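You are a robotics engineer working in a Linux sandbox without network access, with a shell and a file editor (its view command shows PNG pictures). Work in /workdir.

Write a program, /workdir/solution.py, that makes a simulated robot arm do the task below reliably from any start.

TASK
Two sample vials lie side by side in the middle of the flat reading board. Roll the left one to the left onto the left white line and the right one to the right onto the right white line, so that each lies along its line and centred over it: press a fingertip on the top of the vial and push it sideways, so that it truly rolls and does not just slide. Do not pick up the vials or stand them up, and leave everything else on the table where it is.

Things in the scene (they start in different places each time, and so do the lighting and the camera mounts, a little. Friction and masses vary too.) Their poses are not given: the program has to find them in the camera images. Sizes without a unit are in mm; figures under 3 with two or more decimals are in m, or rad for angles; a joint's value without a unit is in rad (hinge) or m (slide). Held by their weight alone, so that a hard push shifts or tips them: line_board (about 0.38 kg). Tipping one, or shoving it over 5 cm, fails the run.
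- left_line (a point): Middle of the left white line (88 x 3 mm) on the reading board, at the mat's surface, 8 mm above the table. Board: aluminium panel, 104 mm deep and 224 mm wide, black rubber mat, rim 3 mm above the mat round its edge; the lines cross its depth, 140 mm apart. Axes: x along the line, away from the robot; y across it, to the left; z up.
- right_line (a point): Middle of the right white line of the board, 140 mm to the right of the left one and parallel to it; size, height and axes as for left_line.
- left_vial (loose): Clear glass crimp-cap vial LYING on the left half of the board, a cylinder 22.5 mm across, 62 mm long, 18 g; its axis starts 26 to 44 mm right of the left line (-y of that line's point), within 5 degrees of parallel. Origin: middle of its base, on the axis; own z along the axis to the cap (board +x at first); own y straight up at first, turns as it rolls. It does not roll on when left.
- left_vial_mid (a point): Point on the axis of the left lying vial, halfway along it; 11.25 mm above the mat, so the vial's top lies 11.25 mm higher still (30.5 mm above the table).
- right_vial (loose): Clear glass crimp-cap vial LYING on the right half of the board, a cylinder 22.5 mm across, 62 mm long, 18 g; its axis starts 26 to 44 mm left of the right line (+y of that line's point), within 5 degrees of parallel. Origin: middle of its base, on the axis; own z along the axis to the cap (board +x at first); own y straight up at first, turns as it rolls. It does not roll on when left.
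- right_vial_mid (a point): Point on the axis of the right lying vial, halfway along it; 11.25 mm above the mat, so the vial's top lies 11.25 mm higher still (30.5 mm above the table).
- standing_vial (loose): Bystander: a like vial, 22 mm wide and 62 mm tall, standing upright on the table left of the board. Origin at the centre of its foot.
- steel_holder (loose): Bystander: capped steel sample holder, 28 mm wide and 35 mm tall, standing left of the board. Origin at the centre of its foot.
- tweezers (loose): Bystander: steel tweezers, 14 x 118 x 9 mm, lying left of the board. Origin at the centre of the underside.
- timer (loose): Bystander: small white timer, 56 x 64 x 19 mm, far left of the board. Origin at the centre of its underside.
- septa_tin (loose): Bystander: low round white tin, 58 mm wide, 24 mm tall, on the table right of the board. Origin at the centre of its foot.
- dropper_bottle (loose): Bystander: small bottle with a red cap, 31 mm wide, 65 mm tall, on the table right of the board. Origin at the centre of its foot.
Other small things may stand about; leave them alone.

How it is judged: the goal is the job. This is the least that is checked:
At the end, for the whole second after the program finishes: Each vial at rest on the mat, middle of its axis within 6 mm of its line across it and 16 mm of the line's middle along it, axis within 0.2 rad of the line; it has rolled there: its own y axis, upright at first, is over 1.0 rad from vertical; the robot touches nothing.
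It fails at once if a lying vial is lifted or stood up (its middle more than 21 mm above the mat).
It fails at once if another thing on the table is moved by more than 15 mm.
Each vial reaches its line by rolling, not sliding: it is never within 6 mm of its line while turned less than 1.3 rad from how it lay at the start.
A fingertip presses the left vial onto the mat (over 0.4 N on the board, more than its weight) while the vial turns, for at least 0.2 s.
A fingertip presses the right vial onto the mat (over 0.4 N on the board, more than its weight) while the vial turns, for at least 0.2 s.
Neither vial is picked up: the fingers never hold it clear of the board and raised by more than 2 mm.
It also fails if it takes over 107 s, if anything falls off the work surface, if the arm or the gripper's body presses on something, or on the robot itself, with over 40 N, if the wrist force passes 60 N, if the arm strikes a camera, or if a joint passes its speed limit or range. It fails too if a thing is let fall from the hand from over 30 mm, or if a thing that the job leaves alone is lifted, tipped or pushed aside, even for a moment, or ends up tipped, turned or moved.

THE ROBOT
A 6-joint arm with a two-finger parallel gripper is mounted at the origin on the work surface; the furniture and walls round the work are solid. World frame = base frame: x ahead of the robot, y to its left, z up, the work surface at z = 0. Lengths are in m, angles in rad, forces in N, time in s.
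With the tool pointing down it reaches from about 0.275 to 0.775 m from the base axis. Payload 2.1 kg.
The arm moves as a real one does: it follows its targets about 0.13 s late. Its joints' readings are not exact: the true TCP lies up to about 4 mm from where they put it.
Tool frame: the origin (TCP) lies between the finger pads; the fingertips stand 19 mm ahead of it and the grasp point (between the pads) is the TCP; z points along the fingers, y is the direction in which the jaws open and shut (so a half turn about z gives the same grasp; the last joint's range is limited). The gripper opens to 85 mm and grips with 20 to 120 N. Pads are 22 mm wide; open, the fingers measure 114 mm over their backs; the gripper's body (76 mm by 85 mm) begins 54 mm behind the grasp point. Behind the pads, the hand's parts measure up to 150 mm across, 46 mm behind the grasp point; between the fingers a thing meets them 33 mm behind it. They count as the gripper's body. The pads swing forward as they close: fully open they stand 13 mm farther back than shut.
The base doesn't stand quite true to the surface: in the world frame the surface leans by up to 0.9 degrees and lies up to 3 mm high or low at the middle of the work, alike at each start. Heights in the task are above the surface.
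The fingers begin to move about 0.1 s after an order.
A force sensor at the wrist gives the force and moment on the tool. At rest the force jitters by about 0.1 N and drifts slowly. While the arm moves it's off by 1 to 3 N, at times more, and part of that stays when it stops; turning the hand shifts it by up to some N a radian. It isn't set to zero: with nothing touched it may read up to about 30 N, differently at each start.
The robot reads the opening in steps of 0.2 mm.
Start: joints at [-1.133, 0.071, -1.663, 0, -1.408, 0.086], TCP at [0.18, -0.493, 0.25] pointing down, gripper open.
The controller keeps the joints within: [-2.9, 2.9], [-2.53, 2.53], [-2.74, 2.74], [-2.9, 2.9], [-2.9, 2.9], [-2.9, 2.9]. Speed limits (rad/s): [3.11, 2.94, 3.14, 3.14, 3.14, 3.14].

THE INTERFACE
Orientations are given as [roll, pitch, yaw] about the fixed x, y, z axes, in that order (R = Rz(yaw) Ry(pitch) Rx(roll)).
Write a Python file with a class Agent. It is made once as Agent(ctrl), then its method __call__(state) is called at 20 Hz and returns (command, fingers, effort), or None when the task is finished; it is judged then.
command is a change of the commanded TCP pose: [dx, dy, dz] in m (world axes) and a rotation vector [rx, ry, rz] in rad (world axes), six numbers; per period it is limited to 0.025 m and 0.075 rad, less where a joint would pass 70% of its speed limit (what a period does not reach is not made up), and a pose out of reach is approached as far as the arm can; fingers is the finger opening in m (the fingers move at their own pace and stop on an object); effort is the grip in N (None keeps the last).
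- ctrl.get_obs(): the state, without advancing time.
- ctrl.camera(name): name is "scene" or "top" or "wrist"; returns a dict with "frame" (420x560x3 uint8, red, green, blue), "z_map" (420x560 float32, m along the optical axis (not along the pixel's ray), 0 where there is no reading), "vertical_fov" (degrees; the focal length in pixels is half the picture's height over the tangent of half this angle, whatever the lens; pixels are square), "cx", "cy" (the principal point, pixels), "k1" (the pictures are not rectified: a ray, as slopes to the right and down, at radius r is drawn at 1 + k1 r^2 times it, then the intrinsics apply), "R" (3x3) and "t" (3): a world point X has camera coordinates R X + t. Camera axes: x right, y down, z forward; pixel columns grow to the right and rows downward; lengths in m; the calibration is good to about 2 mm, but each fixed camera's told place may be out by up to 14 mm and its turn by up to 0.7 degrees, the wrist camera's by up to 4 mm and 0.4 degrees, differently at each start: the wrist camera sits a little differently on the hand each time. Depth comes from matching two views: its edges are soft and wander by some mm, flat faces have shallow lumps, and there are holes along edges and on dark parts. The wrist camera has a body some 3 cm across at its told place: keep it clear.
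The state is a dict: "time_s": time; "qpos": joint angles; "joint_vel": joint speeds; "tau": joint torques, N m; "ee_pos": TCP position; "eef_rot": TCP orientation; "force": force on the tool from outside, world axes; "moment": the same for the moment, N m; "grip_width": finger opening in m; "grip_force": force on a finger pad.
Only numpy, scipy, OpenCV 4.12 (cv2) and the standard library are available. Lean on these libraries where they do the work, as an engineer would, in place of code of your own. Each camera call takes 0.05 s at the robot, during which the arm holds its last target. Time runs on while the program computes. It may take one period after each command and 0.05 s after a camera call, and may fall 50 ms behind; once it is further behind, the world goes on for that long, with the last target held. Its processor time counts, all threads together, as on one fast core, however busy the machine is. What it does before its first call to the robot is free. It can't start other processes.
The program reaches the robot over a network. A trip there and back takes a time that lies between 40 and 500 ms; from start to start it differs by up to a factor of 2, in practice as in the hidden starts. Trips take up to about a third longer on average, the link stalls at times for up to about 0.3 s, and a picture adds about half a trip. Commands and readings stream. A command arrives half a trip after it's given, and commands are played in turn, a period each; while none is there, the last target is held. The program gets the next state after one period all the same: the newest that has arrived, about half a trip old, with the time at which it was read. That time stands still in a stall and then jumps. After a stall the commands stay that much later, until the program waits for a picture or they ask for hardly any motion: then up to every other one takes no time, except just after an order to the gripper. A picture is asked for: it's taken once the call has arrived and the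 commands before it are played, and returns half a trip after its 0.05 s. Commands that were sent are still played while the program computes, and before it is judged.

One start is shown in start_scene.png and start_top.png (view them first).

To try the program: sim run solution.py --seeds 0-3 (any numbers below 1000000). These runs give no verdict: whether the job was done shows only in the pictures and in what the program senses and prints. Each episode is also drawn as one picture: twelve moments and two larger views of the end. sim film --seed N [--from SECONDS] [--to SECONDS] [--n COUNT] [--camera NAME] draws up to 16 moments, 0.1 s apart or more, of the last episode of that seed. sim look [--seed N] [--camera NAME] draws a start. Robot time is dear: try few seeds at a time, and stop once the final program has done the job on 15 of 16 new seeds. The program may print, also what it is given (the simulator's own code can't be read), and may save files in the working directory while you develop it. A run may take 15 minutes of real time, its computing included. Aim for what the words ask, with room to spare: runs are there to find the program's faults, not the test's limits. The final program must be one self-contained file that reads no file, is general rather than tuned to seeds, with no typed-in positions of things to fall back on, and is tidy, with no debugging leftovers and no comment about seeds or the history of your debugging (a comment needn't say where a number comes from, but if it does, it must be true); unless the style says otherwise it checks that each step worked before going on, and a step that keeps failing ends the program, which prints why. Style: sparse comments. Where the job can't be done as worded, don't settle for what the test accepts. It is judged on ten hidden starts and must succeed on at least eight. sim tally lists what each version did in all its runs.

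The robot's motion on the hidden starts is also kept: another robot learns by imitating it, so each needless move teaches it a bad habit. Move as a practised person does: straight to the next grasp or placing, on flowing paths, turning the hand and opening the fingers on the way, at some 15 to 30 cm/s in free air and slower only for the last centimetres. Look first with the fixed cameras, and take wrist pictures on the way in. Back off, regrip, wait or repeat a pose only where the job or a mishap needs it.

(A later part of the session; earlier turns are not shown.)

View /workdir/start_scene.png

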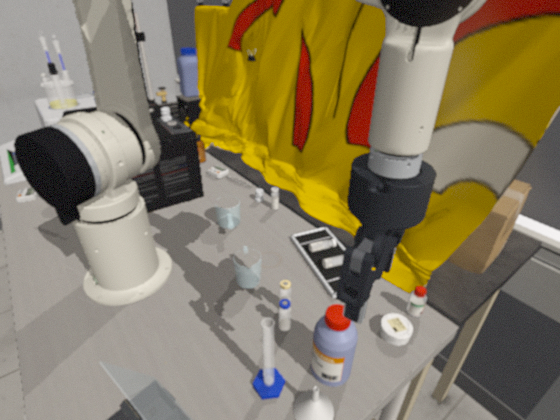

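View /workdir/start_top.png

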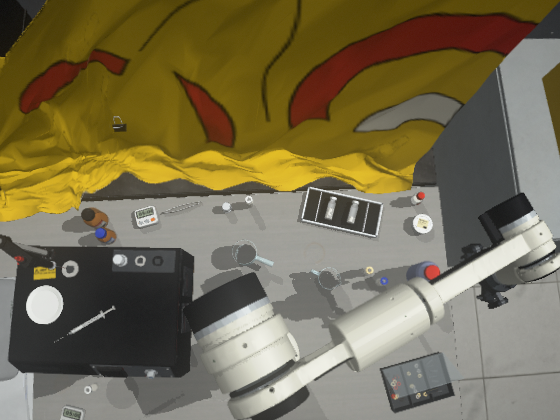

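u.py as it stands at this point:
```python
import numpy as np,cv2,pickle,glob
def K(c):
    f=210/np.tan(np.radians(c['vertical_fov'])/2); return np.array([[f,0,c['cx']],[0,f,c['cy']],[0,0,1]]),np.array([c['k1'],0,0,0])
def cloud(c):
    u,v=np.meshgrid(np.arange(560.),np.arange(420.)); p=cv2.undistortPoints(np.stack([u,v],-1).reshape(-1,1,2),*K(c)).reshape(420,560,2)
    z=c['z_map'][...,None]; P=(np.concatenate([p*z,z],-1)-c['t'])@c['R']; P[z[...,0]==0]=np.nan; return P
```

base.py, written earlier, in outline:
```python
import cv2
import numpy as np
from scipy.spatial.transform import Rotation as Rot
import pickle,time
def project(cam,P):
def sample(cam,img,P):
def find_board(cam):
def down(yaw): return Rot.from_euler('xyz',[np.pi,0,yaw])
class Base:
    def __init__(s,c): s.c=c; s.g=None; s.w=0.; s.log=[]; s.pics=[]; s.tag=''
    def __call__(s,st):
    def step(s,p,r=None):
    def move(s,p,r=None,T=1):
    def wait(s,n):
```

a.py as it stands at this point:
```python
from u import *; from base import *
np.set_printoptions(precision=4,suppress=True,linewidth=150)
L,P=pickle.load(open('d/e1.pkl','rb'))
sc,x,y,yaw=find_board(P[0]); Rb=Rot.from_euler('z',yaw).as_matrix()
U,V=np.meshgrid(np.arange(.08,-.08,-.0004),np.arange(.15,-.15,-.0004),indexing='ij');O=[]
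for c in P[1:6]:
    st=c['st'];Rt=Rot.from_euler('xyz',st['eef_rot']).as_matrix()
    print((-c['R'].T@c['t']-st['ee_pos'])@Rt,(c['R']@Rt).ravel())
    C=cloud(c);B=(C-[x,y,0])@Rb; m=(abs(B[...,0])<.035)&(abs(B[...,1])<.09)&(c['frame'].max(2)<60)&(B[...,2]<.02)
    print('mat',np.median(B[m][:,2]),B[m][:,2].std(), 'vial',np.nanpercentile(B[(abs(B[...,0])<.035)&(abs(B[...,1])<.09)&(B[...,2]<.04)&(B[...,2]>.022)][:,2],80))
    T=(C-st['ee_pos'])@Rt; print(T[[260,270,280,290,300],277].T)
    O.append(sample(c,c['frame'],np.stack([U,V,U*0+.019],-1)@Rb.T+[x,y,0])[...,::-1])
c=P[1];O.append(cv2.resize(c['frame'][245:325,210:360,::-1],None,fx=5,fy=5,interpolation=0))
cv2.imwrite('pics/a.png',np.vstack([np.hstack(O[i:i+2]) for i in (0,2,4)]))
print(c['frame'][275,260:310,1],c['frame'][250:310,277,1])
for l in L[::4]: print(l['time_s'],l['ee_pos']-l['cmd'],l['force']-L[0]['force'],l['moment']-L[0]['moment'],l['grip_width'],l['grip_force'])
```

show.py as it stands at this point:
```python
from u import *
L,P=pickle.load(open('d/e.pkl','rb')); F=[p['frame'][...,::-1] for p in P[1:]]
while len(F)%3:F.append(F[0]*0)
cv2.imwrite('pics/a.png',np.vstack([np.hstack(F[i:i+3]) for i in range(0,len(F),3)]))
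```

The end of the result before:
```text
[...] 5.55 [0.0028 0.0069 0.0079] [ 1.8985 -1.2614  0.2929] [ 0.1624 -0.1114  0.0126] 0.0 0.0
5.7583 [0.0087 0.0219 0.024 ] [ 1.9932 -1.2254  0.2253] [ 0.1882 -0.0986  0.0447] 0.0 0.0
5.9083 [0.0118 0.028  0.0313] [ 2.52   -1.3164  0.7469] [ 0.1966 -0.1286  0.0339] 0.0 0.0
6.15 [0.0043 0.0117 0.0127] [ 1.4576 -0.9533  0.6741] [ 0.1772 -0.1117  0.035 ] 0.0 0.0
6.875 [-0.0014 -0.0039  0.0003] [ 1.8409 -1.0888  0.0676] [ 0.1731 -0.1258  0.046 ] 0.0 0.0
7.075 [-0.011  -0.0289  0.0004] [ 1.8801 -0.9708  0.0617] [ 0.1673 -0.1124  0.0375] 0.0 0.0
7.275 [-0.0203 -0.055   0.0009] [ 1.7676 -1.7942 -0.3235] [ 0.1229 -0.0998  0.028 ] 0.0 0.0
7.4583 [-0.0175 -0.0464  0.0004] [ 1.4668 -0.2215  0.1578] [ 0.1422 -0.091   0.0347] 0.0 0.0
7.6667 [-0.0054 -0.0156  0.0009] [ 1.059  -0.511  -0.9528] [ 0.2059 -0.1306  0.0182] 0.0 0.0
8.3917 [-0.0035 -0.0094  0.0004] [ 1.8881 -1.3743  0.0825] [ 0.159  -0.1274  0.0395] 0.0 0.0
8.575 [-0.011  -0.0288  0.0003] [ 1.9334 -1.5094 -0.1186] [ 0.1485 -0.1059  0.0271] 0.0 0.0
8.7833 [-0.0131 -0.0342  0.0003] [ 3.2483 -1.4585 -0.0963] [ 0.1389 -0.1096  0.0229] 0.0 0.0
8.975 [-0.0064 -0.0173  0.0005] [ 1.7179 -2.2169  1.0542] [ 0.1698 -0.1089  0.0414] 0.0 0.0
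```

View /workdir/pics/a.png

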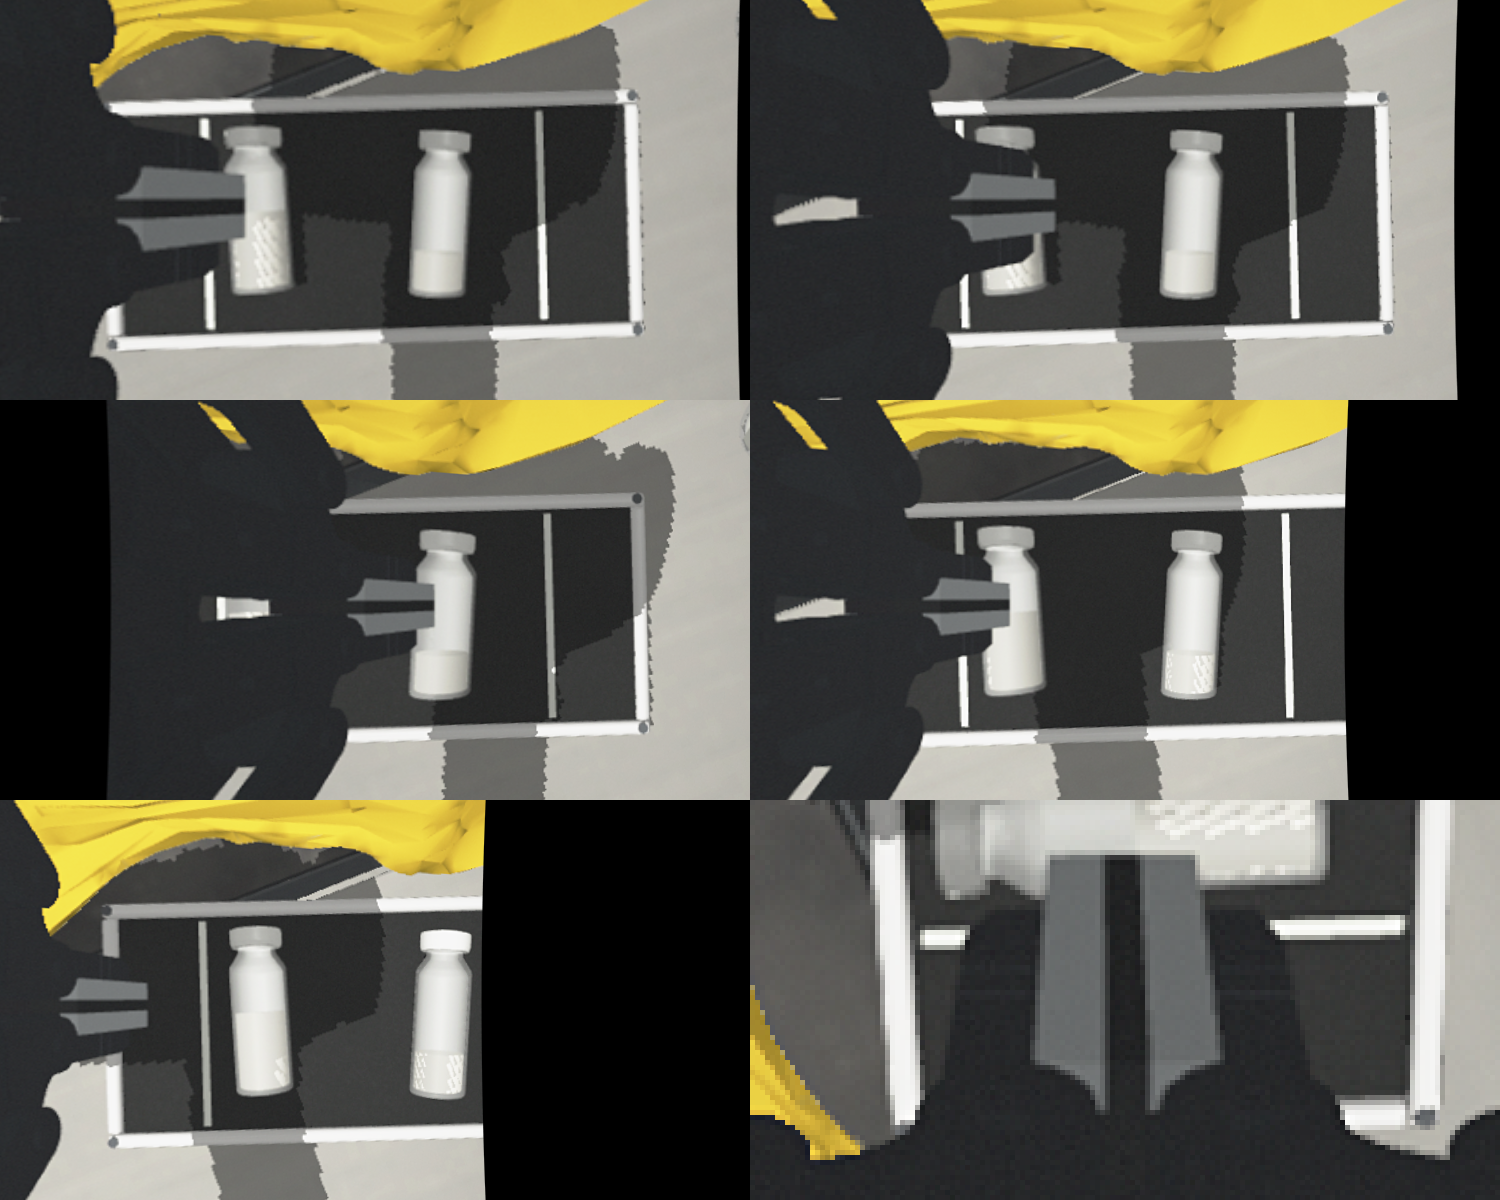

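```bash
cd /workdir; cat > per.py <<'E'
from scipy.optimize import least_squares
RADIUS=.01125; LENGTH=.062; LINE_Y=.07
def place(pose,pts):
    c,s=np.cos(pose[3]),np.sin(pose[3])
    return np.asarray(pts)@np.array([[c,s,0],[-s,c,0],[0,0,1]])+pose[:3]
def blobs(cam,board,h):
    px=.0005
    X,Y=np.meshgrid(np.arange(-.09,.09,px),np.arange(-.14,.14,px),indexing='ij')
    g=sample(cam,cam['frame'].min(2),place(board,np.stack([X,Y,X*0+h],-1)))
    cs,_=cv2.findContours((g>80).astype('u1'),cv2.RETR_LIST,cv2.CHAIN_APPROX_NONE); o=[]
    for c in cs:
        if len(c)<100: continue
        p=np.c_[X[c[:,0,1],0],Y[0,c[:,0,0]]].astype('f4'); m=cv2.moments(p*1000)
        a=.5*np.arctan2(2*m['mu11'],m['mu20']-m['mu02']); q=p@np.array([[np.cos(a),-np.sin(a)],[np.sin(a),np.cos(a)]])
        mid=(q.max(0)+q.min(0))/2@np.array([[np.cos(a),np.sin(a)],[-np.sin(a),np.cos(a)]])
        o.append(np.r_[mid,a,np.ptp(q,axis=0)])
    return np.array(sorted(o,key=lambda b:-b[1]))
E
cat > a.py <<'E'
from u import *; from base import *
exec(open('per.py').read())
np.set_printoptions(precision=4,suppress=True,linewidth=150)
L,P=pickle.load(open('d/e1.pkl','rb'))
sc,x,y,yaw=find_board(P[0]);b=np.array([x,y,.0055,yaw])
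for c in P[1:6]:
    B=blobs(c,b,0);print(B[B[:,4]<.006]);B=blobs(c,b,RADIUS);print(B[abs(B[:,3]-.064)<.006]);print()
c=P[1];st=c['st'];Rt=Rot.from_euler('xyz',st['eef_rot'])
print(project(c,Rt.apply([[.011,0,.019],[.009,0,.019],[.009,.0065,.019],[.009,-.0065,.019]])+st['ee_pos']))
E
python3 a.py
cat base.py per.py - > e2.py <<'E'
class Agent(Base):
    def run(s):
        sc,x,y,yaw=find_board(s.pic('top')); b=np.array([x,y,.0055,yaw])
        yield from s.move(place(b,[0,.05,.17]),down(yaw-np.pi/2),2.2)
        yield from s.wait(4)
        B=blobs(s.pic(),b,RADIUS);V=B[abs(B[:,3]-.064)<.006];print(V)
        v=np.r_[place(b,[*V[0,:2],RADIUS]),yaw+V[0,2]]
        top=RADIUS+.019
        yield from s.move(place(v,[-.006,-.008,top+.006]),down(v[3]-np.pi/2),1.2)
        yield from s.wait(14); f0=s.st['force'][2]; s.tag='down'
        for i in range(24):
            yield from s.move(s.p-[0,0,.0005],None,.11); yield from s.wait(6)
            if s.st['force'][2]-f0>5: break
        print('depth',s.p[2]-v[2]-top)
        yield from s.wait(10);s.pic(); s.tag='roll'
        yield from s.move(s.p+place(v,[0,.036,0])-v[:3],None,1.2); s.tag='end'
        yield from s.wait(14);s.pic(); s.tag='up'
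        yield from s.move(s.p+[0,0,.008],None,.4);yield from s.wait(4);s.pic()
        yield from s.move(s.p+[0,0,.04],None,.5);yield from s.wait(4)
        B=blobs(s.pic(),b,RADIUS);print(B[abs(B[:,3]-.064)<.006])
E
sim run e2.py --seeds 0; cp d/e.pkl d/e2.pkl; python3 show.py; cat > lg.py <<'E'
from u import *
np.set_printoptions(precision=3,suppress=True,linewidth=170)
L,P=pickle.load(open('d/e.pkl','rb')); L=[l for l in L if l['tag']];a=L[0]
for l in L[::3]: print(l['tag'],l['time_s'],(l['cmd']-a['cmd'])*1e3,(l['ee_pos']-a['cmd'])*1e3,l['force']-a['force'],l['moment']-a['moment'],l['grip_width'])
E
python3 lg.py
```

View /workdir/pics/a.png

```text
[[-0.0423  0.0735  0.0341  0.0255  0.0054]
 [-0.0065 -0.0659  0.0249  0.0881  0.0046]]
[[-0.0055 -0.0256 -0.0562  0.0677  0.0227]]

[[-0.043   0.0729  0.0238  0.023   0.0044]
 [-0.0065 -0.0664  0.0247  0.0881  0.0043]]
[[-0.0058 -0.026  -0.0557  0.0685  0.0229]]

[[-0.0065 -0.0667  0.0282  0.088   0.0037]]
[[-0.0059 -0.0131 -0.0138  0.0691  0.0511]]

[[-0.039   0.0726  0.0295  0.0311  0.0048]
 [-0.0063 -0.0667  0.0246  0.0885  0.0041]]
[[-0.0051  0.0582  0.0974  0.0695  0.0477]
 [-0.0059 -0.0267 -0.0575  0.0688  0.0229]]

[[-0.01    0.0729  0.0271  0.0881  0.0038]]
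[[-0.0042  0.0468  0.0614  0.0691  0.0231]
 [-0.0056 -0.0268 -0.0566  0.0689  0.0231]]

[[280.0594 246.271 ]
 [280.0663 250.2625]
 [294.2065 250.2597]
 [265.9271 250.2547]]
seed 0: ran (20.01 s, 0.05 s of it while the program computed)
  peaks (forces smoothed over 0.04 s; joint_speed as a share of its limit): {'wrist_N': 23.71, 'joint_speed': 0.34}
  printed:
    [[-0.00390094  0.04779864  0.05815605  0.06805941  0.02322778]
     [-0.00542232 -0.02576795 -0.05703733  0.06753275  0.02214987]]
    depth -0.003500000000000017
    [[-0.00535252 -0.02677899 -0.05414695  0.06900711  0.0229609 ]]
seed 0 drawn, picture: /workdir/pics/film_8_0.png
1 run
down 5.2083 [0. 0. 0.] [ 0.271 -0.226  0.947] [0. 0. 0.] [0. 0. 0.] 0.0
down 5.3333 [ 0.    0.   -0.25] [ 0.229 -0.208  0.909] [-0.032  0.034  0.192] [0.009 0.003 0.003] 0.0
down 5.5167 [ 0.    0.   -0.25] [ 0.205 -0.198  0.89 ] [-0.133 -0.009  0.212] [-0.008  0.015  0.005] 0.0
down 5.6667 [ 0.    0.   -0.75] [ 0.152 -0.227  0.575] [0.179 0.103 0.394] [0.007 0.002 0.   ] 0.0
down 5.8167 [ 0.    0.   -0.75] [ 0.027 -0.183  0.154] [0.184 0.152 0.122] [ 0.015  0.014 -0.005] 0.0
down 5.925 [ 0.    0.   -0.75] [ 0.047 -0.19   0.141] [0.181 0.172 0.261] [0.013 0.016 0.001] 0.0
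down 6.1167 [ 0.    0.   -1.25] [ 0.032 -0.185 -0.303] [-0.001  0.275 -0.031] [0.019 0.006 0.019] 0.0
down 6.2583 [ 0.    0.   -1.25] [ 0.025 -0.182 -0.376] [0.066 0.212 0.026] [ 0.022 -0.012  0.019] 0.0
down 6.4 [ 0.   0.  -1.5] [ 0.11  -0.216 -0.442] [ 0.031  0.121 -0.034] [ 0.003  0.006 -0.008] 0.0
down 6.525 [ 0.    0.   -1.75] [ 0.038 -0.188 -0.799] [-0.111  0.015 -0.029] [ 0.002 -0.007  0.002] 0.0
down 6.725 [ 0.    0.   -1.75] [ 0.03  -0.185 -0.875] [0.196 0.121 0.195] [0.005 0.002 0.001] 0.0
down 6.8667 [ 0.    0.   -2.25] [ 0.107 -0.216 -1.089] [0.044 0.202 0.262] [-0.006  0.012  0.001] 0.0
down 7.0083 [ 0.    0.   -2.25] [ 0.005 -0.174 -1.384] [0.002 0.106 0.212] [0.003 0.001 0.009] 0.0
down 7.1667 [ 0.    0.   -2.25] [ 0.059 -0.196 -1.396] [0.008 0.359 0.409] [0.013 0.02  0.011] 0.0
down 7.3083 [ 0.    0.   -2.75] [ 0.047 -0.191 -1.768] [0.196 0.204 0.021] [0.004 0.012 0.011] 0.0
down 7.45 [ 0.    0.   -2.75] [ 0.02  -0.179 -1.881] [0.162 0.089 0.142] [ 0.002  0.021 -0.002] 0.0
down 7.6167 [ 0.  0. -3.] [ 0.103 -0.212 -1.935] [0.077 0.17  0.124] [-0.003  0.008  0.008] 0.0
down 7.7333 [ 0.    0.   -3.25] [ 0.047 -0.19  -2.278] [0.096 0.383 0.074] [-0.005 -0.016  0.004] 0.0
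down 7.9 [ 0.    0.   -3.25] [ 0.028 -0.183 -2.374] [ 0.104  0.304 -0.003] [ 0.011 -0.009 -0.007] 0.0
down 8.0583 [ 0.    0.   -3.75] [ 0.102 -0.211 -2.635] [ 0.253  0.295 -0.092] [ 0.006  0.003 -0.017] 0.0
down 8.2167 [ 0.    0.   -3.75] [ 0.016 -0.177 -2.881] [0.109 0.185 0.21 ] [ 0.009 -0.002 -0.006] 0.0
down 8.375 [ 0.    0.   -3.75] [ 0.081 -0.204 -2.914] [ 0.173  0.051 -0.056] [-0.     0.002  0.001] 0.0
down 8.5083 [ 0.    0.   -4.25] [ 0.029 -0.182 -3.298] [0.095 0.467 0.066] [ 0.008 -0.012  0.003] 0.0
down 8.6667 [ 0.    0.   -4.25] [ 0.013 -0.176 -3.392] [0.122 0.05  0.086] [0.006 0.008 0.005] 0.0
down 8.8167 [ 0.   0.  -4.5] [ 0.095 -0.208 -3.445] [ 0.034  0.274 -0.124] [ 0.012 -0.004  0.011] 0.0
down 8.9583 [ 0.    0.   -4.75] [ 0.027 -0.181 -3.827] [ 0.126 -0.005  0.141] [ 0.     0.008 -0.012] 0.0
down 9.1167 [ 0.    0.   -4.75] [ 0.025 -0.181 -3.875] [ 0.034 -0.007  0.078] [-0.012  0.004  0.01 ] 0.0
down 9.2583 [ 0.    0.   -5.25] [ 0.127 -0.222 -4.018] [0.018 0.023 0.276] [ 0.003 -0.007 -0.005] 0.0
down 9.3583 [ 0.    0.   -5.25] [ 0.031 -0.184 -4.311] [0.09  0.292 0.176] [-0.01   0.004  0.013] 0.0
down 9.55 [ 0.    0.   -5.25] [ 0.032 -0.183 -4.378] [0.108 0.138 0.184] [-0.001  0.01   0.005] 0.0
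down 9.7083 [ 0.    0.   -5.75] [ 0.06  -0.195 -4.716] [ 0.03   0.032 -0.025] [-0.007  0.006  0.01 ] 0.0
down 9.85 [ 0.    0.   -5.75] [ 0.002 -0.172 -4.899] [0.179 0.013 0.274] [0.009 0.005 0.005] 0.0
down 10.0167 [ 0.  0. -6.] [ 0.09  -0.208 -4.981] [-0.157  0.05   0.125] [-0.005  0.012 -0.003] 0.0
down 10.15 [ 0.    0.   -6.25] [ 0.022 -0.18  -5.325] [0.125 0.253 0.004] [-0.005 -0.002  0.008] 0.0
down 10.3167 [ 0.    0.   -6.25] [ 0.021 -0.179 -5.382] [ 0.069 -0.036  0.159] [0.009 0.01  0.001] 0.0
down 10.4667 [ 0.    0.   -6.75] [ 0.123 -0.218 -5.548] [0.364 0.303 0.271] [0.007 0.014 0.019] 0.0
down 10.6167 [ 0.    0.   -6.75] [ 0.016 -0.178 -5.868] [0.085 0.108 0.219] [ 0.022 -0.008 -0.008] 0.0
down 10.725 [ 0.    0.   -6.75] [ 0.029 -0.182 -5.873] [ 0.012 -0.005  0.125] [-0.016  0.009  0.007] 0.0
down 10.9083 [ 0.    0.   -7.25] [ 0.062 -0.195 -6.237] [0.394 0.04  0.179] [ 0.005  0.002 -0.004] 0.0
down 11.0333 [ 0.    0.   -7.25] [ 0.017 -0.175 -6.38 ] [0.051 0.082 0.161] [-0.01   0.009 -0.001] 0.0
down 11.2083 [ 0.   0.  -7.5] [ 0.079 -0.202 -6.414] [-0.011  0.347 -0.045] [0.001 0.014 0.002] 0.0
down 11.3667 [ 0.    0.   -7.75] [ 0.014 -0.175 -6.84 ] [-0.191  0.091  0.025] [-0.013  0.029 -0.002] 0.0
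down 11.5167 [ 0.    0.   -7.75] [ 0.017 -0.178 -6.889] [-0.065  0.16   0.077] [-0.003  0.003  0.02 ] 0.0
down 11.6667 [ 0.    0.   -8.25] [ 0.096 -0.208 -7.144] [-0.091 -0.103  0.267] [ 0.004  0.003 -0.012] 0.0
down 11.7833 [ 0.    0.   -8.25] [ 0.009 -0.173 -7.374] [0.253 0.051 0.111] [-0.007  0.007  0.015] 0.0
down 11.9583 [ 0.    0.   -8.25] [ 0.053 -0.191 -7.386] [0.295 0.07  0.095] [-0.011 -0.012 -0.002] 0.0
down 12.1 [ 0.    0.   -8.75] [ 0.117 -0.22  -7.629] [-0.253  0.133  3.126] [0.036 0.06  0.013] 0.0
down 12.2583 [ 0.    0.   -8.75] [ 0.136 -0.228 -7.651] [-0.52   0.445  4.123] [0.077 0.129 0.008] 0.0
down 12.4167 [ 0.  0. -9.] [ 0.159 -0.254 -7.741] [-1.583  0.97   7.134] [0.169 0.283 0.011] 0.0
down 12.5417 [ 0.    0.   -9.25] [ 0.153 -0.322 -7.84 ] [-1.965  1.102 11.292] [0.219 0.396 0.011] 0.0
down 12.7167 [ 0.    0.   -9.25] [ 0.16  -0.328 -7.84 ] [-2.202  1.241 11.214] [0.237 0.426 0.016] 0.0
down 12.85 [ 0.    0.   -9.25] [ 0.174 -0.366 -7.931] [-3.165  1.605 15.662] [0.338 0.586 0.017] 0.0
down 13.0167 [ 0.    0.   -9.25] [ 0.179 -0.403 -7.972] [-3.458  1.846 17.689] [0.387 0.682 0.032] 0.0
down 13.1083 [ 0.    0.   -9.25] [ 0.18  -0.404 -7.973] [-3.605  1.846 17.605] [0.389 0.691 0.033] 0.0
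roll 13.875 [ 0.051  0.16  -9.25 ] [ 0.182 -0.404 -7.973] [-3.713  1.811 17.759] [0.384 0.714 0.03 ] 0.0
roll 13.9833 [ 0.795  2.497 -9.25 ] [ 0.18  -0.404 -7.974] [-3.648  1.785 17.758] [0.394 0.699 0.022] 0.0
roll 14.15 [ 2.313  7.26  -9.25 ] [ 0.18  -0.405 -7.973] [-3.736  1.916 17.719] [0.372 0.691 0.031] 0.0
roll 14.3167 [ 4.352 13.662 -9.25 ] [ 0.278 -0.221 -7.964] [-5.089  1.167 17.665] [0.263 0.945 0.025] 0.0
roll 14.425 [ 6.574 20.64  -9.25 ] [ 0.806  1.273 -8.079] [-7.037  1.365 23.23 ] [0.33  1.296 0.023] 0.0
roll 14.6167 [ 8.613 27.042 -9.25 ] [ 2.782  7.24  -8.062] [-5.554  0.593 22.011] [0.17  1.046 0.001] 0.0
roll 14.7667 [10.131 31.805 -9.25 ] [ 4.845 13.767 -8.06 ] [-5.274  1.262 22.576] [ 0.101  1.053 -0.015] 0.0
roll 14.9167 [10.875 34.142 -9.25 ] [ 6.946 20.383 -8.062] [-5.356  0.635 20.576] [ 0.069  1.052 -0.028] 0.0
end 15.075 [10.926 34.302 -9.25 ] [ 8.66  25.814 -8.266] [-3.821  2.35  17.222] [ 0.245  0.715 -0.041] 0.0
end 15.2 [10.926 34.302 -9.25 ] [ 9.913 29.99  -8.647] [-1.31   1.823 10.738] [ 0.301  0.303 -0.017] -0.0
end 15.3667 [10.926 34.302 -9.25 ] [10.838 33.171 -9.068] [0.267 1.026 6.033] [ 0.159 -0.    -0.006] -0.0
end 15.4833 [10.926 34.302 -9.25 ] [10.97  33.632 -9.137] [0.137 1.052 5.841] [ 0.141 -0.041  0.004] -0.0
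end 15.6583 [10.926 34.302 -9.25 ] [10.975 33.645 -9.14 ] [0.38  0.944 5.557] [ 0.131 -0.062 -0.005] -0.0
up 16.35 [10.926 34.302 -6.781] [10.974 33.645 -9.14 ] [0.357 1.026 5.743] [ 0.149 -0.055  0.003] -0.0
up 16.5 [10.926 34.302 -2.422] [10.974 33.644 -9.141] [0.345 1.009 5.635] [ 0.156 -0.054  0.004] -0.0
up 16.6583 [10.926 34.302 -1.25 ] [11.014 33.633 -9.038] [-0.212  0.992  4.016] [ 0.154  0.037 -0.013] -0.0
up 16.7833 [10.926 34.302 -1.25 ] [10.402 33.912 -7.576] [-0.165  0.149 -0.142] [-0.011  0.019 -0.016] 0.0
up 17.4167 [10.926 34.302  6.994] [10.936 34.115 -0.861] [-0.015  0.063 -0.201] [0.001 0.013 0.014] 0.0
up 17.5917 [10.926 34.302 24.93 ] [10.977 34.116 -0.825] [ 0.073  0.186 -0.074] [-0.009  0.005  0.009] 0.0
up 17.7333 [10.926 34.302 37.771] [10.548 34.259 -0.091] [-0.31   0.385 -0.736] [0.006 0.027 0.012] 0.0
up 17.8833 [10.926 34.302 38.75 ] [10.332 34.33  10.213] [ 0.602  0.929 -0.619] [-0.016 -0.004  0.008] 0.0
```

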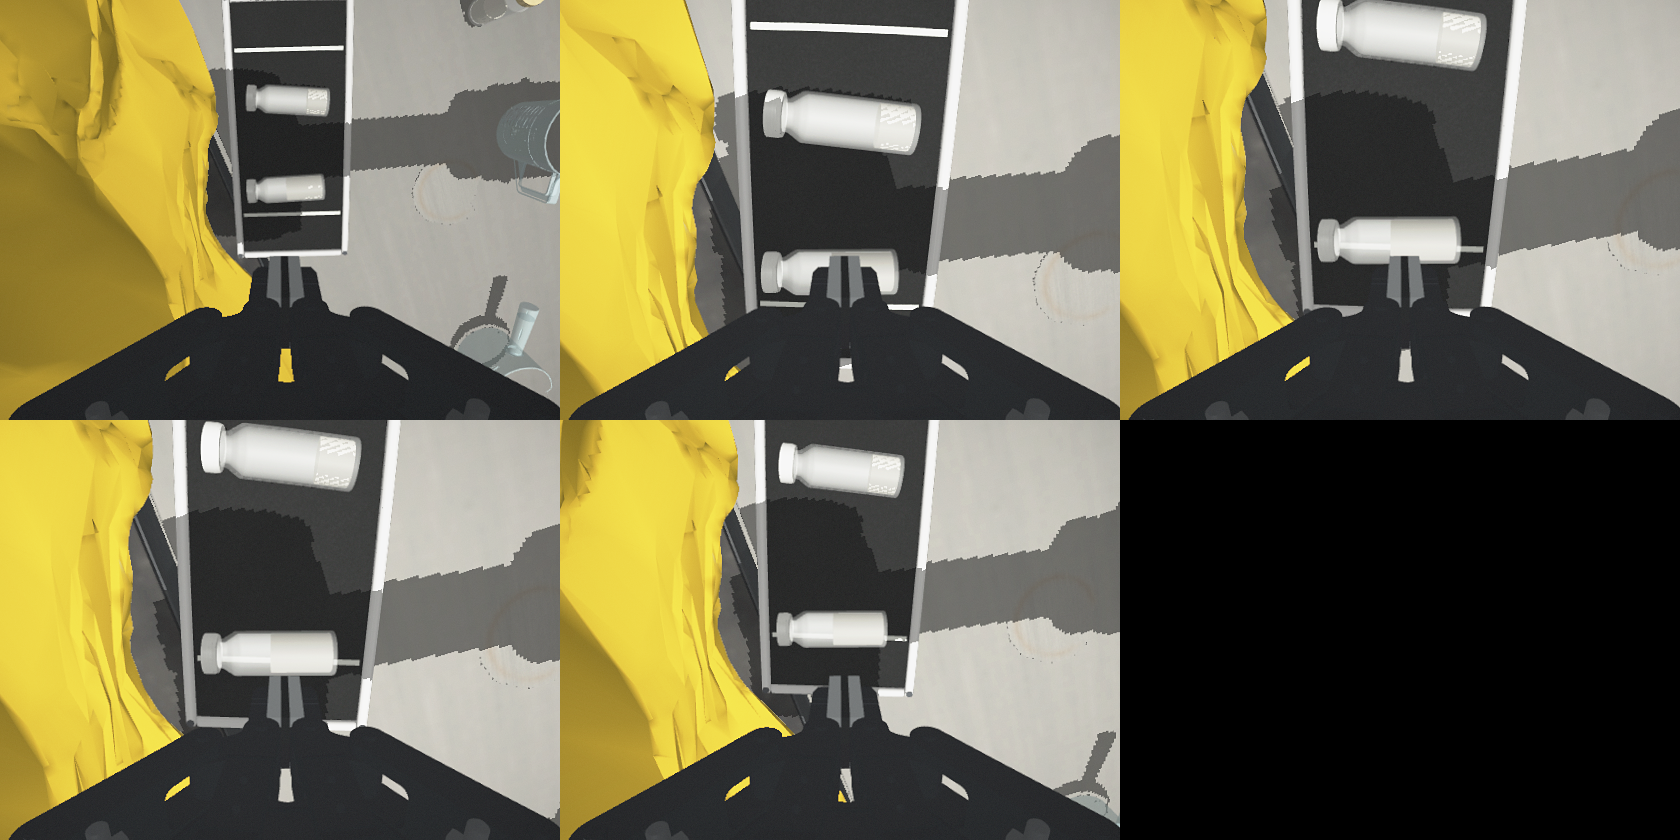

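```bash
cd /workdir; cat > solution.py <<'E'
"""Roll two lying vials outwards onto the white lines of the reading board.

The shut fingertips press on a vial and move twice as far as it has to roll. The vial
travels across the tips too, and they are narrower than its way, so it takes two strokes.
A board pose is [x, y, mat height, yaw] in the world; a vial is [x, y, yaw] on the board.
"""
import cv2
import numpy as np
from scipy.interpolate import BPoly
from scipy.optimize import least_squares
from scipy.spatial.transform import Rotation
from scipy.special import expit

cv2.setNumThreads(1)

PERIOD = 0.05
UP = np.array([0.0, 0.0, 1.0])
LEFT, RIGHT = 1, -1
NAME = {LEFT: "left", RIGHT: "right"}

MAT_HEIGHT, MAT_HALF_X, MAT_HALF_Y = 0.008, 0.047, 0.107
LINE_Y, LINE_LENGTH, LINE_WIDTH = 0.070, 0.088, 0.003
RADIUS, LENGTH = 0.01125, 0.062
OUTLINE = ([0.014, 0.020, 0.023, 0.024], [RADIUS, 0.0075, 0.0075, 0.0103])  # along axis, radius
BODY_MIDDLE = -0.007
TIP_AHEAD, TIP_HALF_WIDTH = 0.019, 0.011

LOOK_FROM = np.array([0.0, 0.045, 0.16])  # TCP in the board frame
MAX_ROLL, MAX_LEAD = 0.024, 0.0095  # per stroke; vial ahead of the tips' middle at touch-down
HOP = 0.007
TOUCH_SPEED = 0.002
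TOUCH_FORCE, PRESS_FORCE, MAX_FORCE = 2.5, 8.0, 40.0
CONTACT_STIFFNESS, TOTAL_STIFFNESS = 50e3, 13.5e3  # N/m of measured and of commanded height
AIM_ACROSS, LIMIT_ALONG, LIMIT_SKEW = 0.0025, 0.015, 0.17


class Failure(Exception):
    pass


def turn(yaw):
    c, s = np.cos(yaw), np.sin(yaw)
    return np.array([[c, -s, 0], [s, c, 0], [0, 0, 1]])


def to_world(board, points):
    return np.asarray(points) @ turn(board[3]).T + board[:3]


def focal(cam):
    return cam["frame"].shape[0] / 2 / np.tan(np.radians(cam["vertical_fov"]) / 2)


def eye_of(cam):
    return -cam["R"].T @ cam["t"]


def project(cam, points):
    local = points @ cam["R"].T + cam["t"]
    slope = local[..., :2] / local[..., 2:]
    bend = 1 + cam["k1"] * (slope ** 2).sum(-1, keepdims=True)
    return (focal(cam) * slope * bend + [cam["cx"], cam["cy"]]).astype(np.float32)


def rays(cam, pixels):
    """World directions through pixels, scaled to unit depth."""
    f = focal(cam)
    matrix = np.array([[f, 0, cam["cx"]], [0, f, cam["cy"]], [0, 0, 1]])
    slope = cv2.undistortPoints(np.array(pixels, float).reshape(-1, 1, 2), matrix,
                                np.array([cam["k1"], 0, 0, 0]))[:, 0]
    return np.c_[slope, np.ones(len(slope))] @ cam["R"]


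def grid(xs, ys, z):
    return np.stack(np.broadcast_arrays(xs[:, None], ys[None, :], z), -1)


def sample(image, pixels):
    return cv2.remap(image, pixels, None, cv2.INTER_LINEAR)


def grey(cam):
    return cv2.cvtColor(cam["frame"], cv2.COLOR_RGB2GRAY).astype(np.float32)


class BoardFinder:
    """Rough board pose from the top camera, by matching turned drawings of the board."""

    CELL, SIZE = 0.004, 65

    def __init__(self):
        fine = (np.arange(4 * self.SIZE) - (4 * self.SIZE - 1) / 2) * self.CELL / 4
        self.templates = []
        for yaw in np.radians(np.arange(-45, 46, 3)):
            x, y, _ = np.moveaxis(np.abs(grid(fine, fine, 0.0) @ turn(yaw)), -1, 0)
            inside = (x < MAT_HALF_X + 0.009) & (y < MAT_HALF_Y + 0.009)
            line = (abs(y - LINE_Y) < LINE_WIDTH / 2) & (x < LINE_LENGTH / 2)
            white = (x > MAT_HALF_X) | (y > MAT_HALF_Y) | line
            drawing = np.where((abs(y - LINE_Y / 2) < 0.018) & (x < LENGTH / 2), 0.5, white)
            drawing = np.float32((drawing - drawing[inside].mean()) * inside)
            self.templates.append(
                (yaw, cv2.resize(drawing, (self.SIZE,) * 2, interpolation=cv2.INTER_AREA)))

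    def __call__(self, cam):
        xs, ys = np.arange(0.1, 0.8, self.CELL), np.arange(-0.6, 0.6, self.CELL)
        plan = sample(cv2.GaussianBlur(grey(cam), (0, 0), 0.8),
                      project(cam, grid(xs, ys, MAT_HEIGHT)))
        best, board = 0.3, None
        for yaw, template in self.templates:
            match = cv2.matchTemplate(plan, template, cv2.TM_CCOEFF_NORMED)
            _, score, _, (j, i) = cv2.minMaxLoc(match)
            if score > best:
                best = score
                board = np.array([xs[i + self.SIZE // 2], ys[j + self.SIZE // 2], MAT_HEIGHT, yaw])
        return board


def refine_board(cam, rough):
    """Board pose from both lines in a wrist picture; their spacing gives the range."""
    points = grid(np.arange(-0.09, 0.09, 0.0005), np.arange(-0.125, 0.125, 0.0005), 0.0)
    plan = sample(grey(cam), project(cam, to_world(rough, points)))
    dark = np.percentile(plan[np.abs(points).max(-1) < 0.04], 30)
    contours, _ = cv2.findContours(np.uint8(plan > 2.2 * dark), cv2.RETR_LIST, cv2.CHAIN_APPROX_NONE)
    middles = []
    for contour in contours:
        outline = np.float32(points[contour[:, 0, 1], contour[:, 0, 0], :2])
        middle, size, _ = cv2.minAreaRect(outline)
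        if abs(max(size) - LINE_LENGTH) < 0.006 and min(size) < 2.5 * LINE_WIDTH:
            middles.append([middle[0], outline[:, 1].mean(), 0.0])
    if len(middles) != 2:
        return None
    right, left = to_world(rough, sorted(middles, key=lambda m: m[1]))
    across = left - right
    scale = 2 * LINE_Y / np.linalg.norm(across)
    if abs(scale - 1) > 0.06:
        return None
    eye = eye_of(cam)
    return np.r_[eye + scale * ((left + right) / 2 - eye), np.arctan2(-across[0], across[1])]


def find_hand(cam):
    """Mask of the shut hand, from a wrist picture with nothing else near the camera."""
    near = cv2.morphologyEx(np.uint8(cam["z_map"] < 0.19), cv2.MORPH_OPEN, np.ones((5, 5)))
    _, labels, stats, _ = cv2.connectedComponentsWithStats(near)
    hand = labels == 1 + np.argmax(stats[1:, cv2.CC_STAT_AREA])
    return cv2.dilate(np.float32(hand), np.ones((11, 11)))


def find_tip_edge(cam, expected):
    """Direction to the middle of the tips' near edge: the end of the dark seam between the pads."""
    image = grey(cam)
    col, row = np.rint(project(cam, expected)).astype(int)
    row += 22
    pattern = np.float32(np.tile([0] * 4 + [1] * 13 + [0] * 7 + [1] * 13 + [0] * 4, (5, 1)))
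    match = cv2.matchTemplate(image[row - 2:row + 3, col - 40:col + 41], pattern, cv2.TM_CCOEFF_NORMED)
    if match.max() < 0.5:
        return None
    col += match.argmax() - 20
    strip = image[row:row - 45:-1, col - 11:col + 12]
    change = np.abs(strip - strip[:3].mean(0)).mean(1)
    end = np.argmax(change > 0.3 * np.ptp(strip[:3].mean(0)))
    return rays(cam, [col, row - end + 0.3])[0] if end else None


def fit_vial(cam, hand, board, side, near_y):
    """Fit the outlines of a vial and its line to a wrist picture.

    Returns the vial on the board and the board's sideways shift, or None if they do not fit.
    """
    xs = np.arange(-0.043, 0.0435, 0.001)
    ys = side * np.arange(side * near_y - 0.032, MAT_HALF_Y - 0.006, 0.0007)
    points = grid(xs, ys, 0.0)
    pixels = project(cam, to_world(board, points))
    seen = sample(1 - hand, pixels) > 0.99
    if seen.sum() < 500:
        return None
    points, shade = points[seen], sample(grey(cam), pixels)[seen]
    bright = np.clip(shade / np.percentile(shade, 30) - 1.6, 0, 1)
    eye = (eye_of(cam) - board[:3]) @ turn(board[3])
    sight = points - eye

    def outside(vial):
        frame = turn(vial[2])
        origin, ray = (eye - [vial[0], vial[1], RADIUS]) @ frame, (sight @ frame).T
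        norm = np.hypot(ray[1], ray[2])
        miss = np.abs(origin[1] * ray[2] - origin[2] * ray[1]) / norm
        along = origin[0] - ray[0] * (origin[1:] @ ray[1:]) / norm ** 2
        bulge = np.abs(ray[0]) / norm * np.sqrt(np.maximum(RADIUS ** 2 - miss ** 2, 0))
        return np.maximum(miss - np.interp(along, *OUTLINE), np.abs(along) - bulge - LENGTH / 2)

    def residual(guess, blur):
        off_line = np.abs(points[:, 1] - side * LINE_Y - guess[3]) - LINE_WIDTH / 2
        return np.r_[expit(-np.minimum(outside(guess), off_line) / blur) - bright, guess[3] / 0.003]

    guess = min(([0.0, y, 0.0, 0.0] for y in near_y + np.arange(-0.015, 0.016, 0.003)),
                key=lambda g: np.sum(residual(g, 0.001) ** 2))
    for blur in (0.001, 0.0003):
        guess = least_squares(residual, guess, args=(blur,), x_scale=[1, 1, 30, 1],
                              method="lm", ftol=1e-3, max_nfev=60).x
    body = outside(guess) < -0.001
    if body.sum() < 150 or bright[body].mean() < 0.85:
        return None
    return guess[:3] - [0, guess[3], 0], guess[3]


class Agent:
    def __init__(self, ctrl):
        self.ctrl = ctrl
        self.find_board = BoardFinder()
        self.state = ctrl.get_obs()
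        self.position = np.array(self.state["ee_pos"])
        self.rotation = Rotation.from_euler("xyz", self.state["eef_rot"])
        self.board = self.hand = self.tip_sight = None
        self.vials = {}
        self.height_error = 0.0
        self.tare = 0.0
        self.steps = self.job()

    def __call__(self, state):
        self.state = state
        return next(self.steps, None)

    def job(self):
        try:
            yield from self.survey()
            yield from self.roll_to_line(LEFT, 0.0045)
            yield from self.roll_to_line(RIGHT, 0.002)
            print("Both vials lie on their lines.")
        except Failure as failure:
            print(f"Stopped: {failure}.")
            yield from self.move([self.position + 0.03 * UP])

    def command(self, position, rotation=None):
        rotation = self.rotation if rotation is None else rotation
        change = np.r_[position - self.position, (rotation * self.rotation.inv()).as_rotvec()]
        self.position, self.rotation = position, rotation
        return change, 0.0, 40.0

    def move(self, points, yaw=None):
        """Follow a Bezier curve to the last point, turning the pads square to `yaw` on the way."""
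        curve = BPoly(np.array([self.position, *points])[:, None], [0, 1])
        length = np.linalg.norm(np.diff(curve(np.linspace(0, 1, 20)), axis=0), axis=1).sum()
        start, swing = self.rotation, np.zeros(3)
        if yaw is not None:
            swing = (Rotation.from_euler("xyz", [np.pi, 0, yaw - np.pi / 2]) * start.inv()).as_rotvec()
        for share in self.ease(max(length / 0.2, 2.8 * np.sqrt(length), np.linalg.norm(swing) / 0.7)):
            yield self.command(curve(share), Rotation.from_rotvec(share * swing) * start)

    @staticmethod
    def ease(duration):
        return (1 - np.cos(np.linspace(0, np.pi, int(duration / PERIOD) + 2)[1:])) / 2

    def hold(self, periods):
        for _ in range(periods):
            yield self.command(self.position)

    def load(self):
        force = self.state["force"][2] - self.tare
        if force > MAX_FORCE:
            raise Failure(f"the fingertips pressed with {force:.0f} N")
        return force

    def felt_height(self):
        """TCP height at which the tips would just touch what they are pressing on."""
        return self.state["ee_pos"][2] + self.load() / CONTACT_STIFFNESS

    def survey(self):
        for _ in range(3):
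            rough = self.find_board(self.ctrl.camera("top"))
            if rough is not None:
                break
        else:
            raise Failure("the top camera does not show the board")
        for attempt in range(3):
            goal = to_world(rough, LOOK_FROM + attempt * np.array([0, 0.012, 0.015]))
            via = np.r_[(self.position[:2] + 2 * goal[:2]) / 3, self.position[2]]
            yield from self.move([via, goal], rough[3])
            yield from self.hold(2)
            if self.read_scene(self.ctrl.camera("wrist"), rough):
                self.tare = self.ctrl.get_obs()["force"][2]
                return
        raise Failure("the wrist camera does not show the lines, the vials and the fingertips")

    def read_scene(self, cam, rough):
        self.board = refine_board(cam, rough)
        sight = find_tip_edge(cam, self.position + self.rotation.apply([TIP_HALF_WIDTH, 0, TIP_AHEAD]))
        if self.board is None or sight is None:
            return False
        self.tip_sight = self.rotation.inv().apply([eye_of(cam) - self.position, sight])
        self.hand = find_hand(cam)
        for side in NAME:
            found = fit_vial(cam, self.hand, self.board, side, side * LINE_Y / 2)
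            if found is None:
                return False
            self.vials[side] = found[0]
        return True

    def look_at(self, side, near_y):
        for _ in range(3):
            found = fit_vial(self.ctrl.camera("wrist"), self.hand, self.board, side, near_y)
            if found is not None:
                self.vials[side], shift = found
                self.board[:3] = to_world(self.board, [0, shift, 0])
                return
        raise Failure(f"the {NAME[side]} vial is not where it should have rolled")

    def plan_stroke(self, side, vial):
        """TCP at touch-down, the vial's way in the board frame, and its yaw in the world."""
        remaining = (side * LINE_Y - vial[1]) / np.cos(vial[2])
        roll = remaining / max(np.ceil(abs(remaining) / MAX_ROLL), 1)
        lead = np.clip(roll / 2, -MAX_LEAD, MAX_LEAD)
        frame, yaw = turn(vial[2]), self.board[3] + vial[2]
        top = to_world(self.board, [*vial[:2], 2 * RADIUS] + frame @ [BODY_MIDDLE, -lead, 0])
        # Aim with the tips as the camera sees them, so that its mounting error cancels.
        eye, sight = self.tip_sight
        edge = eye + sight * (TIP_AHEAD + self.height_error - eye[2]) / sight[2]
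        tips = Rotation.from_euler("xyz", [np.pi, 0, yaw - np.pi / 2]).apply(edge - [TIP_HALF_WIDTH, 0, 0])
        return top - tips, (frame @ [0, roll, 0]), yaw

    def touch(self, side, expected):
        """Creep down until the vial is felt and correct the height estimate."""
        felt, last_time = 0, None
        while felt < 2:
            if self.position[2] < expected - 0.008:
                raise Failure(f"the fingertips did not meet the {NAME[side]} vial")
            fresh = self.state["time_s"] != last_time
            last_time = self.state["time_s"]
            yield self.command(self.position - (fresh and not felt) * TOUCH_SPEED * PERIOD * UP)
            arrived = self.state["ee_pos"][2] < self.position[2] + 0.004
            felt = felt + 1 if self.load() > TOUCH_FORCE and arrived else 0
        self.height_error += self.felt_height() - expected
        return self.felt_height()

    def stroke(self, way, height):
        """Roll the vial along `way` under a steady load; returns whether the load was felt."""
        start, first_height, loads = self.position, height, []
        travel = 2 * turn(self.board[3]) @ way
        for share in np.r_[self.ease(0.35 + np.linalg.norm(travel) / 0.06), 1, 1]:
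            loads.append(self.load())
            if loads[-1] > TOUCH_FORCE:
                height += 0.3 * (self.felt_height() - height)
            yield self.command(np.r_[(start + share * travel)[:2], height - PRESS_FORCE / TOTAL_STIFFNESS])
        self.height_error += height - first_height
        return np.median(loads[-5:]) > TOUCH_FORCE

    def roll_to_line(self, side, height_doubt):
        pressed = False
        for attempt in range(5):
            start, way, yaw = self.plan_stroke(side, self.vials[side])
            height = start[2]
            if pressed:
                yield from self.move([start + 0.003 * UP, start - PRESS_FORCE / TOTAL_STIFFNESS * UP], yaw)
                yield from self.hold(2)
            else:
                above = start + height_doubt * UP
                lifted = np.r_[self.position[:2], max(self.position[2], height + 0.015)]
                yield from self.move([lifted, above + 0.015 * UP, above] if attempt == 0 else [above], yaw)
                height = yield from self.touch(side, height)
            pressed = yield from self.stroke(way, height)

            expected = self.vials[side] + way
            lifted = self.position + HOP * UP
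            if abs(side * LINE_Y - expected[1]) > AIM_ACROSS:
                yield from self.move([lifted, lifted, self.plan_stroke(side, expected)[0] + HOP * UP])
            else:
                yield from self.move([self.position + (0.012 if side == LEFT else 0.06) * UP])
            self.look_at(side, expected[1])

            along, across, skew = self.vials[side] - [0, side * LINE_Y, 0]
            print(f"{NAME[side]} vial: {1000 * across:+.1f} mm across its line, "
                  f"{1000 * along:+.1f} mm along it, {np.degrees(skew):+.1f} deg askew")
            if abs(across) < AIM_ACROSS:
                if abs(along) > LIMIT_ALONG or abs(skew) > LIMIT_SKEW:
                    raise Failure(f"the {NAME[side]} vial reached its line askew or off its middle")
                return
        raise Failure(f"the {NAME[side]} vial does not roll onto its line")
E
cat > wrap.txt <<'E'

import pickle as _p, time as _t
_A=Agent
class _C:
    def __init__(s,c): s.c=c; s.pics=[]
    def get_obs(s): return s.c.get_obs()
    def camera(s,n):
        c=s.c.camera(n); s.pics.append(dict(c,st=s.c.get_obs(),cmd=s.a.position.copy(),rot=s.a.rotation.as_matrix(),board=None if s.a.board is None else s.a.board.copy())); return c
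class Agent(_A):
    def __init__(s,c):
        c=_C(c); c.a=s; s.log=[]; s.tag=''; super().__init__(c)
    def touch(s,*a):
        s.tag='touch'; r=yield from super().touch(*a); s.tag=''; print('  herr %.2f'%(1e3*s.height_error)); return r
    def stroke(s,w,h):
        s.tag='roll'; r=yield from super().stroke(w,h); s.tag=''; print('  way %.1f pressed %s herr %.2f'%(1e3*w[1],r,1e3*s.height_error)); return r
    def read_scene(s,c,r):
        k=super().read_scene(c,r); print('  scene',k,r.round(4),None if s.board is None else s.board.round(4),[((v-[0,.07*q,0])*[1e3,1e3,57.3]).round(1) for q,v in s.vials.items()]); return k
    def __call__(s,st):
        o=super().__call__(st); s.log.append(dict(st,cmd=s.position.copy(),tag=s.tag,tare=s.tare,he=s.height_error))
        if o is None:
            n='d/r%07d.pkl'%(abs(s.log[0]['force'][0])*1e5); print('  ',n); _p.dump((s.log,s.ctrl.pics),open(n,'wb'))
        return o
E
cat > a.py <<'E'
from solution import *; import pickle,time,glob
np.set_printoptions(precision=4,suppress=True,linewidth=150)
L,P=pickle.load(open('d/e2.pkl','rb'))
r=BoardFinder()(P[0]);t=time.time();b=refine_board(P[1],r);print(r,b,time.time()-t);h=find_hand(P[1])
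c=P[1];st=c['st'];Rt=Rotation.from_euler('xyz',st['eef_rot']);d=find_tip_edge(c,Rt.apply([.011,0,.019])+st['ee_pos']);print(project(c,eye_of(c)+d))
for i,s,y in((1,1,.035),(1,-1,-.035),(2,1,.04),(2,-1,-.035),(3,1,.06),(4,1,.07),(5,1,.07)):
    t=time.time();print(i,s,fit_vial(P[i],h,b,s,y),time.time()-t)
E
OMP_NUM_THREADS=1 python3 a.py
```

```text
[ 0.404  -0.252   0.008  -0.3665] [ 0.3999 -0.2453  0.0053 -0.3393] 0.034783363342285156
[284.  255.3]
1 1 (array([0.0065, 0.0436, 0.0325]), np.float64(7.351772154651516e-05)) 0.04800152778625488
1 -1 (array([ 0.0027, -0.0298, -0.0833]), np.float64(-0.00014865865796314073)) 0.030478954315185547
2 1 (array([0.0054, 0.0436, 0.0277]), np.float64(-0.0011633558007971142)) 0.016969919204711914
2 -1 (array([ 0.0019, -0.03  , -0.0834]), np.float64(-0.0010240493871915815)) 0.024971961975097656
3 1 (array([0.0052, 0.0617, 0.0331]), np.float64(-0.001384605013718919)) 0.025900602340698242
4 1 (array([0.0053, 0.0616, 0.0329]), np.float64(-0.0011979579663092441)) 0.02395796775817871
5 1 (array([0.0057, 0.0615, 0.0322]), np.float64(-0.0007760366859974181)) 0.028553247451782227
```

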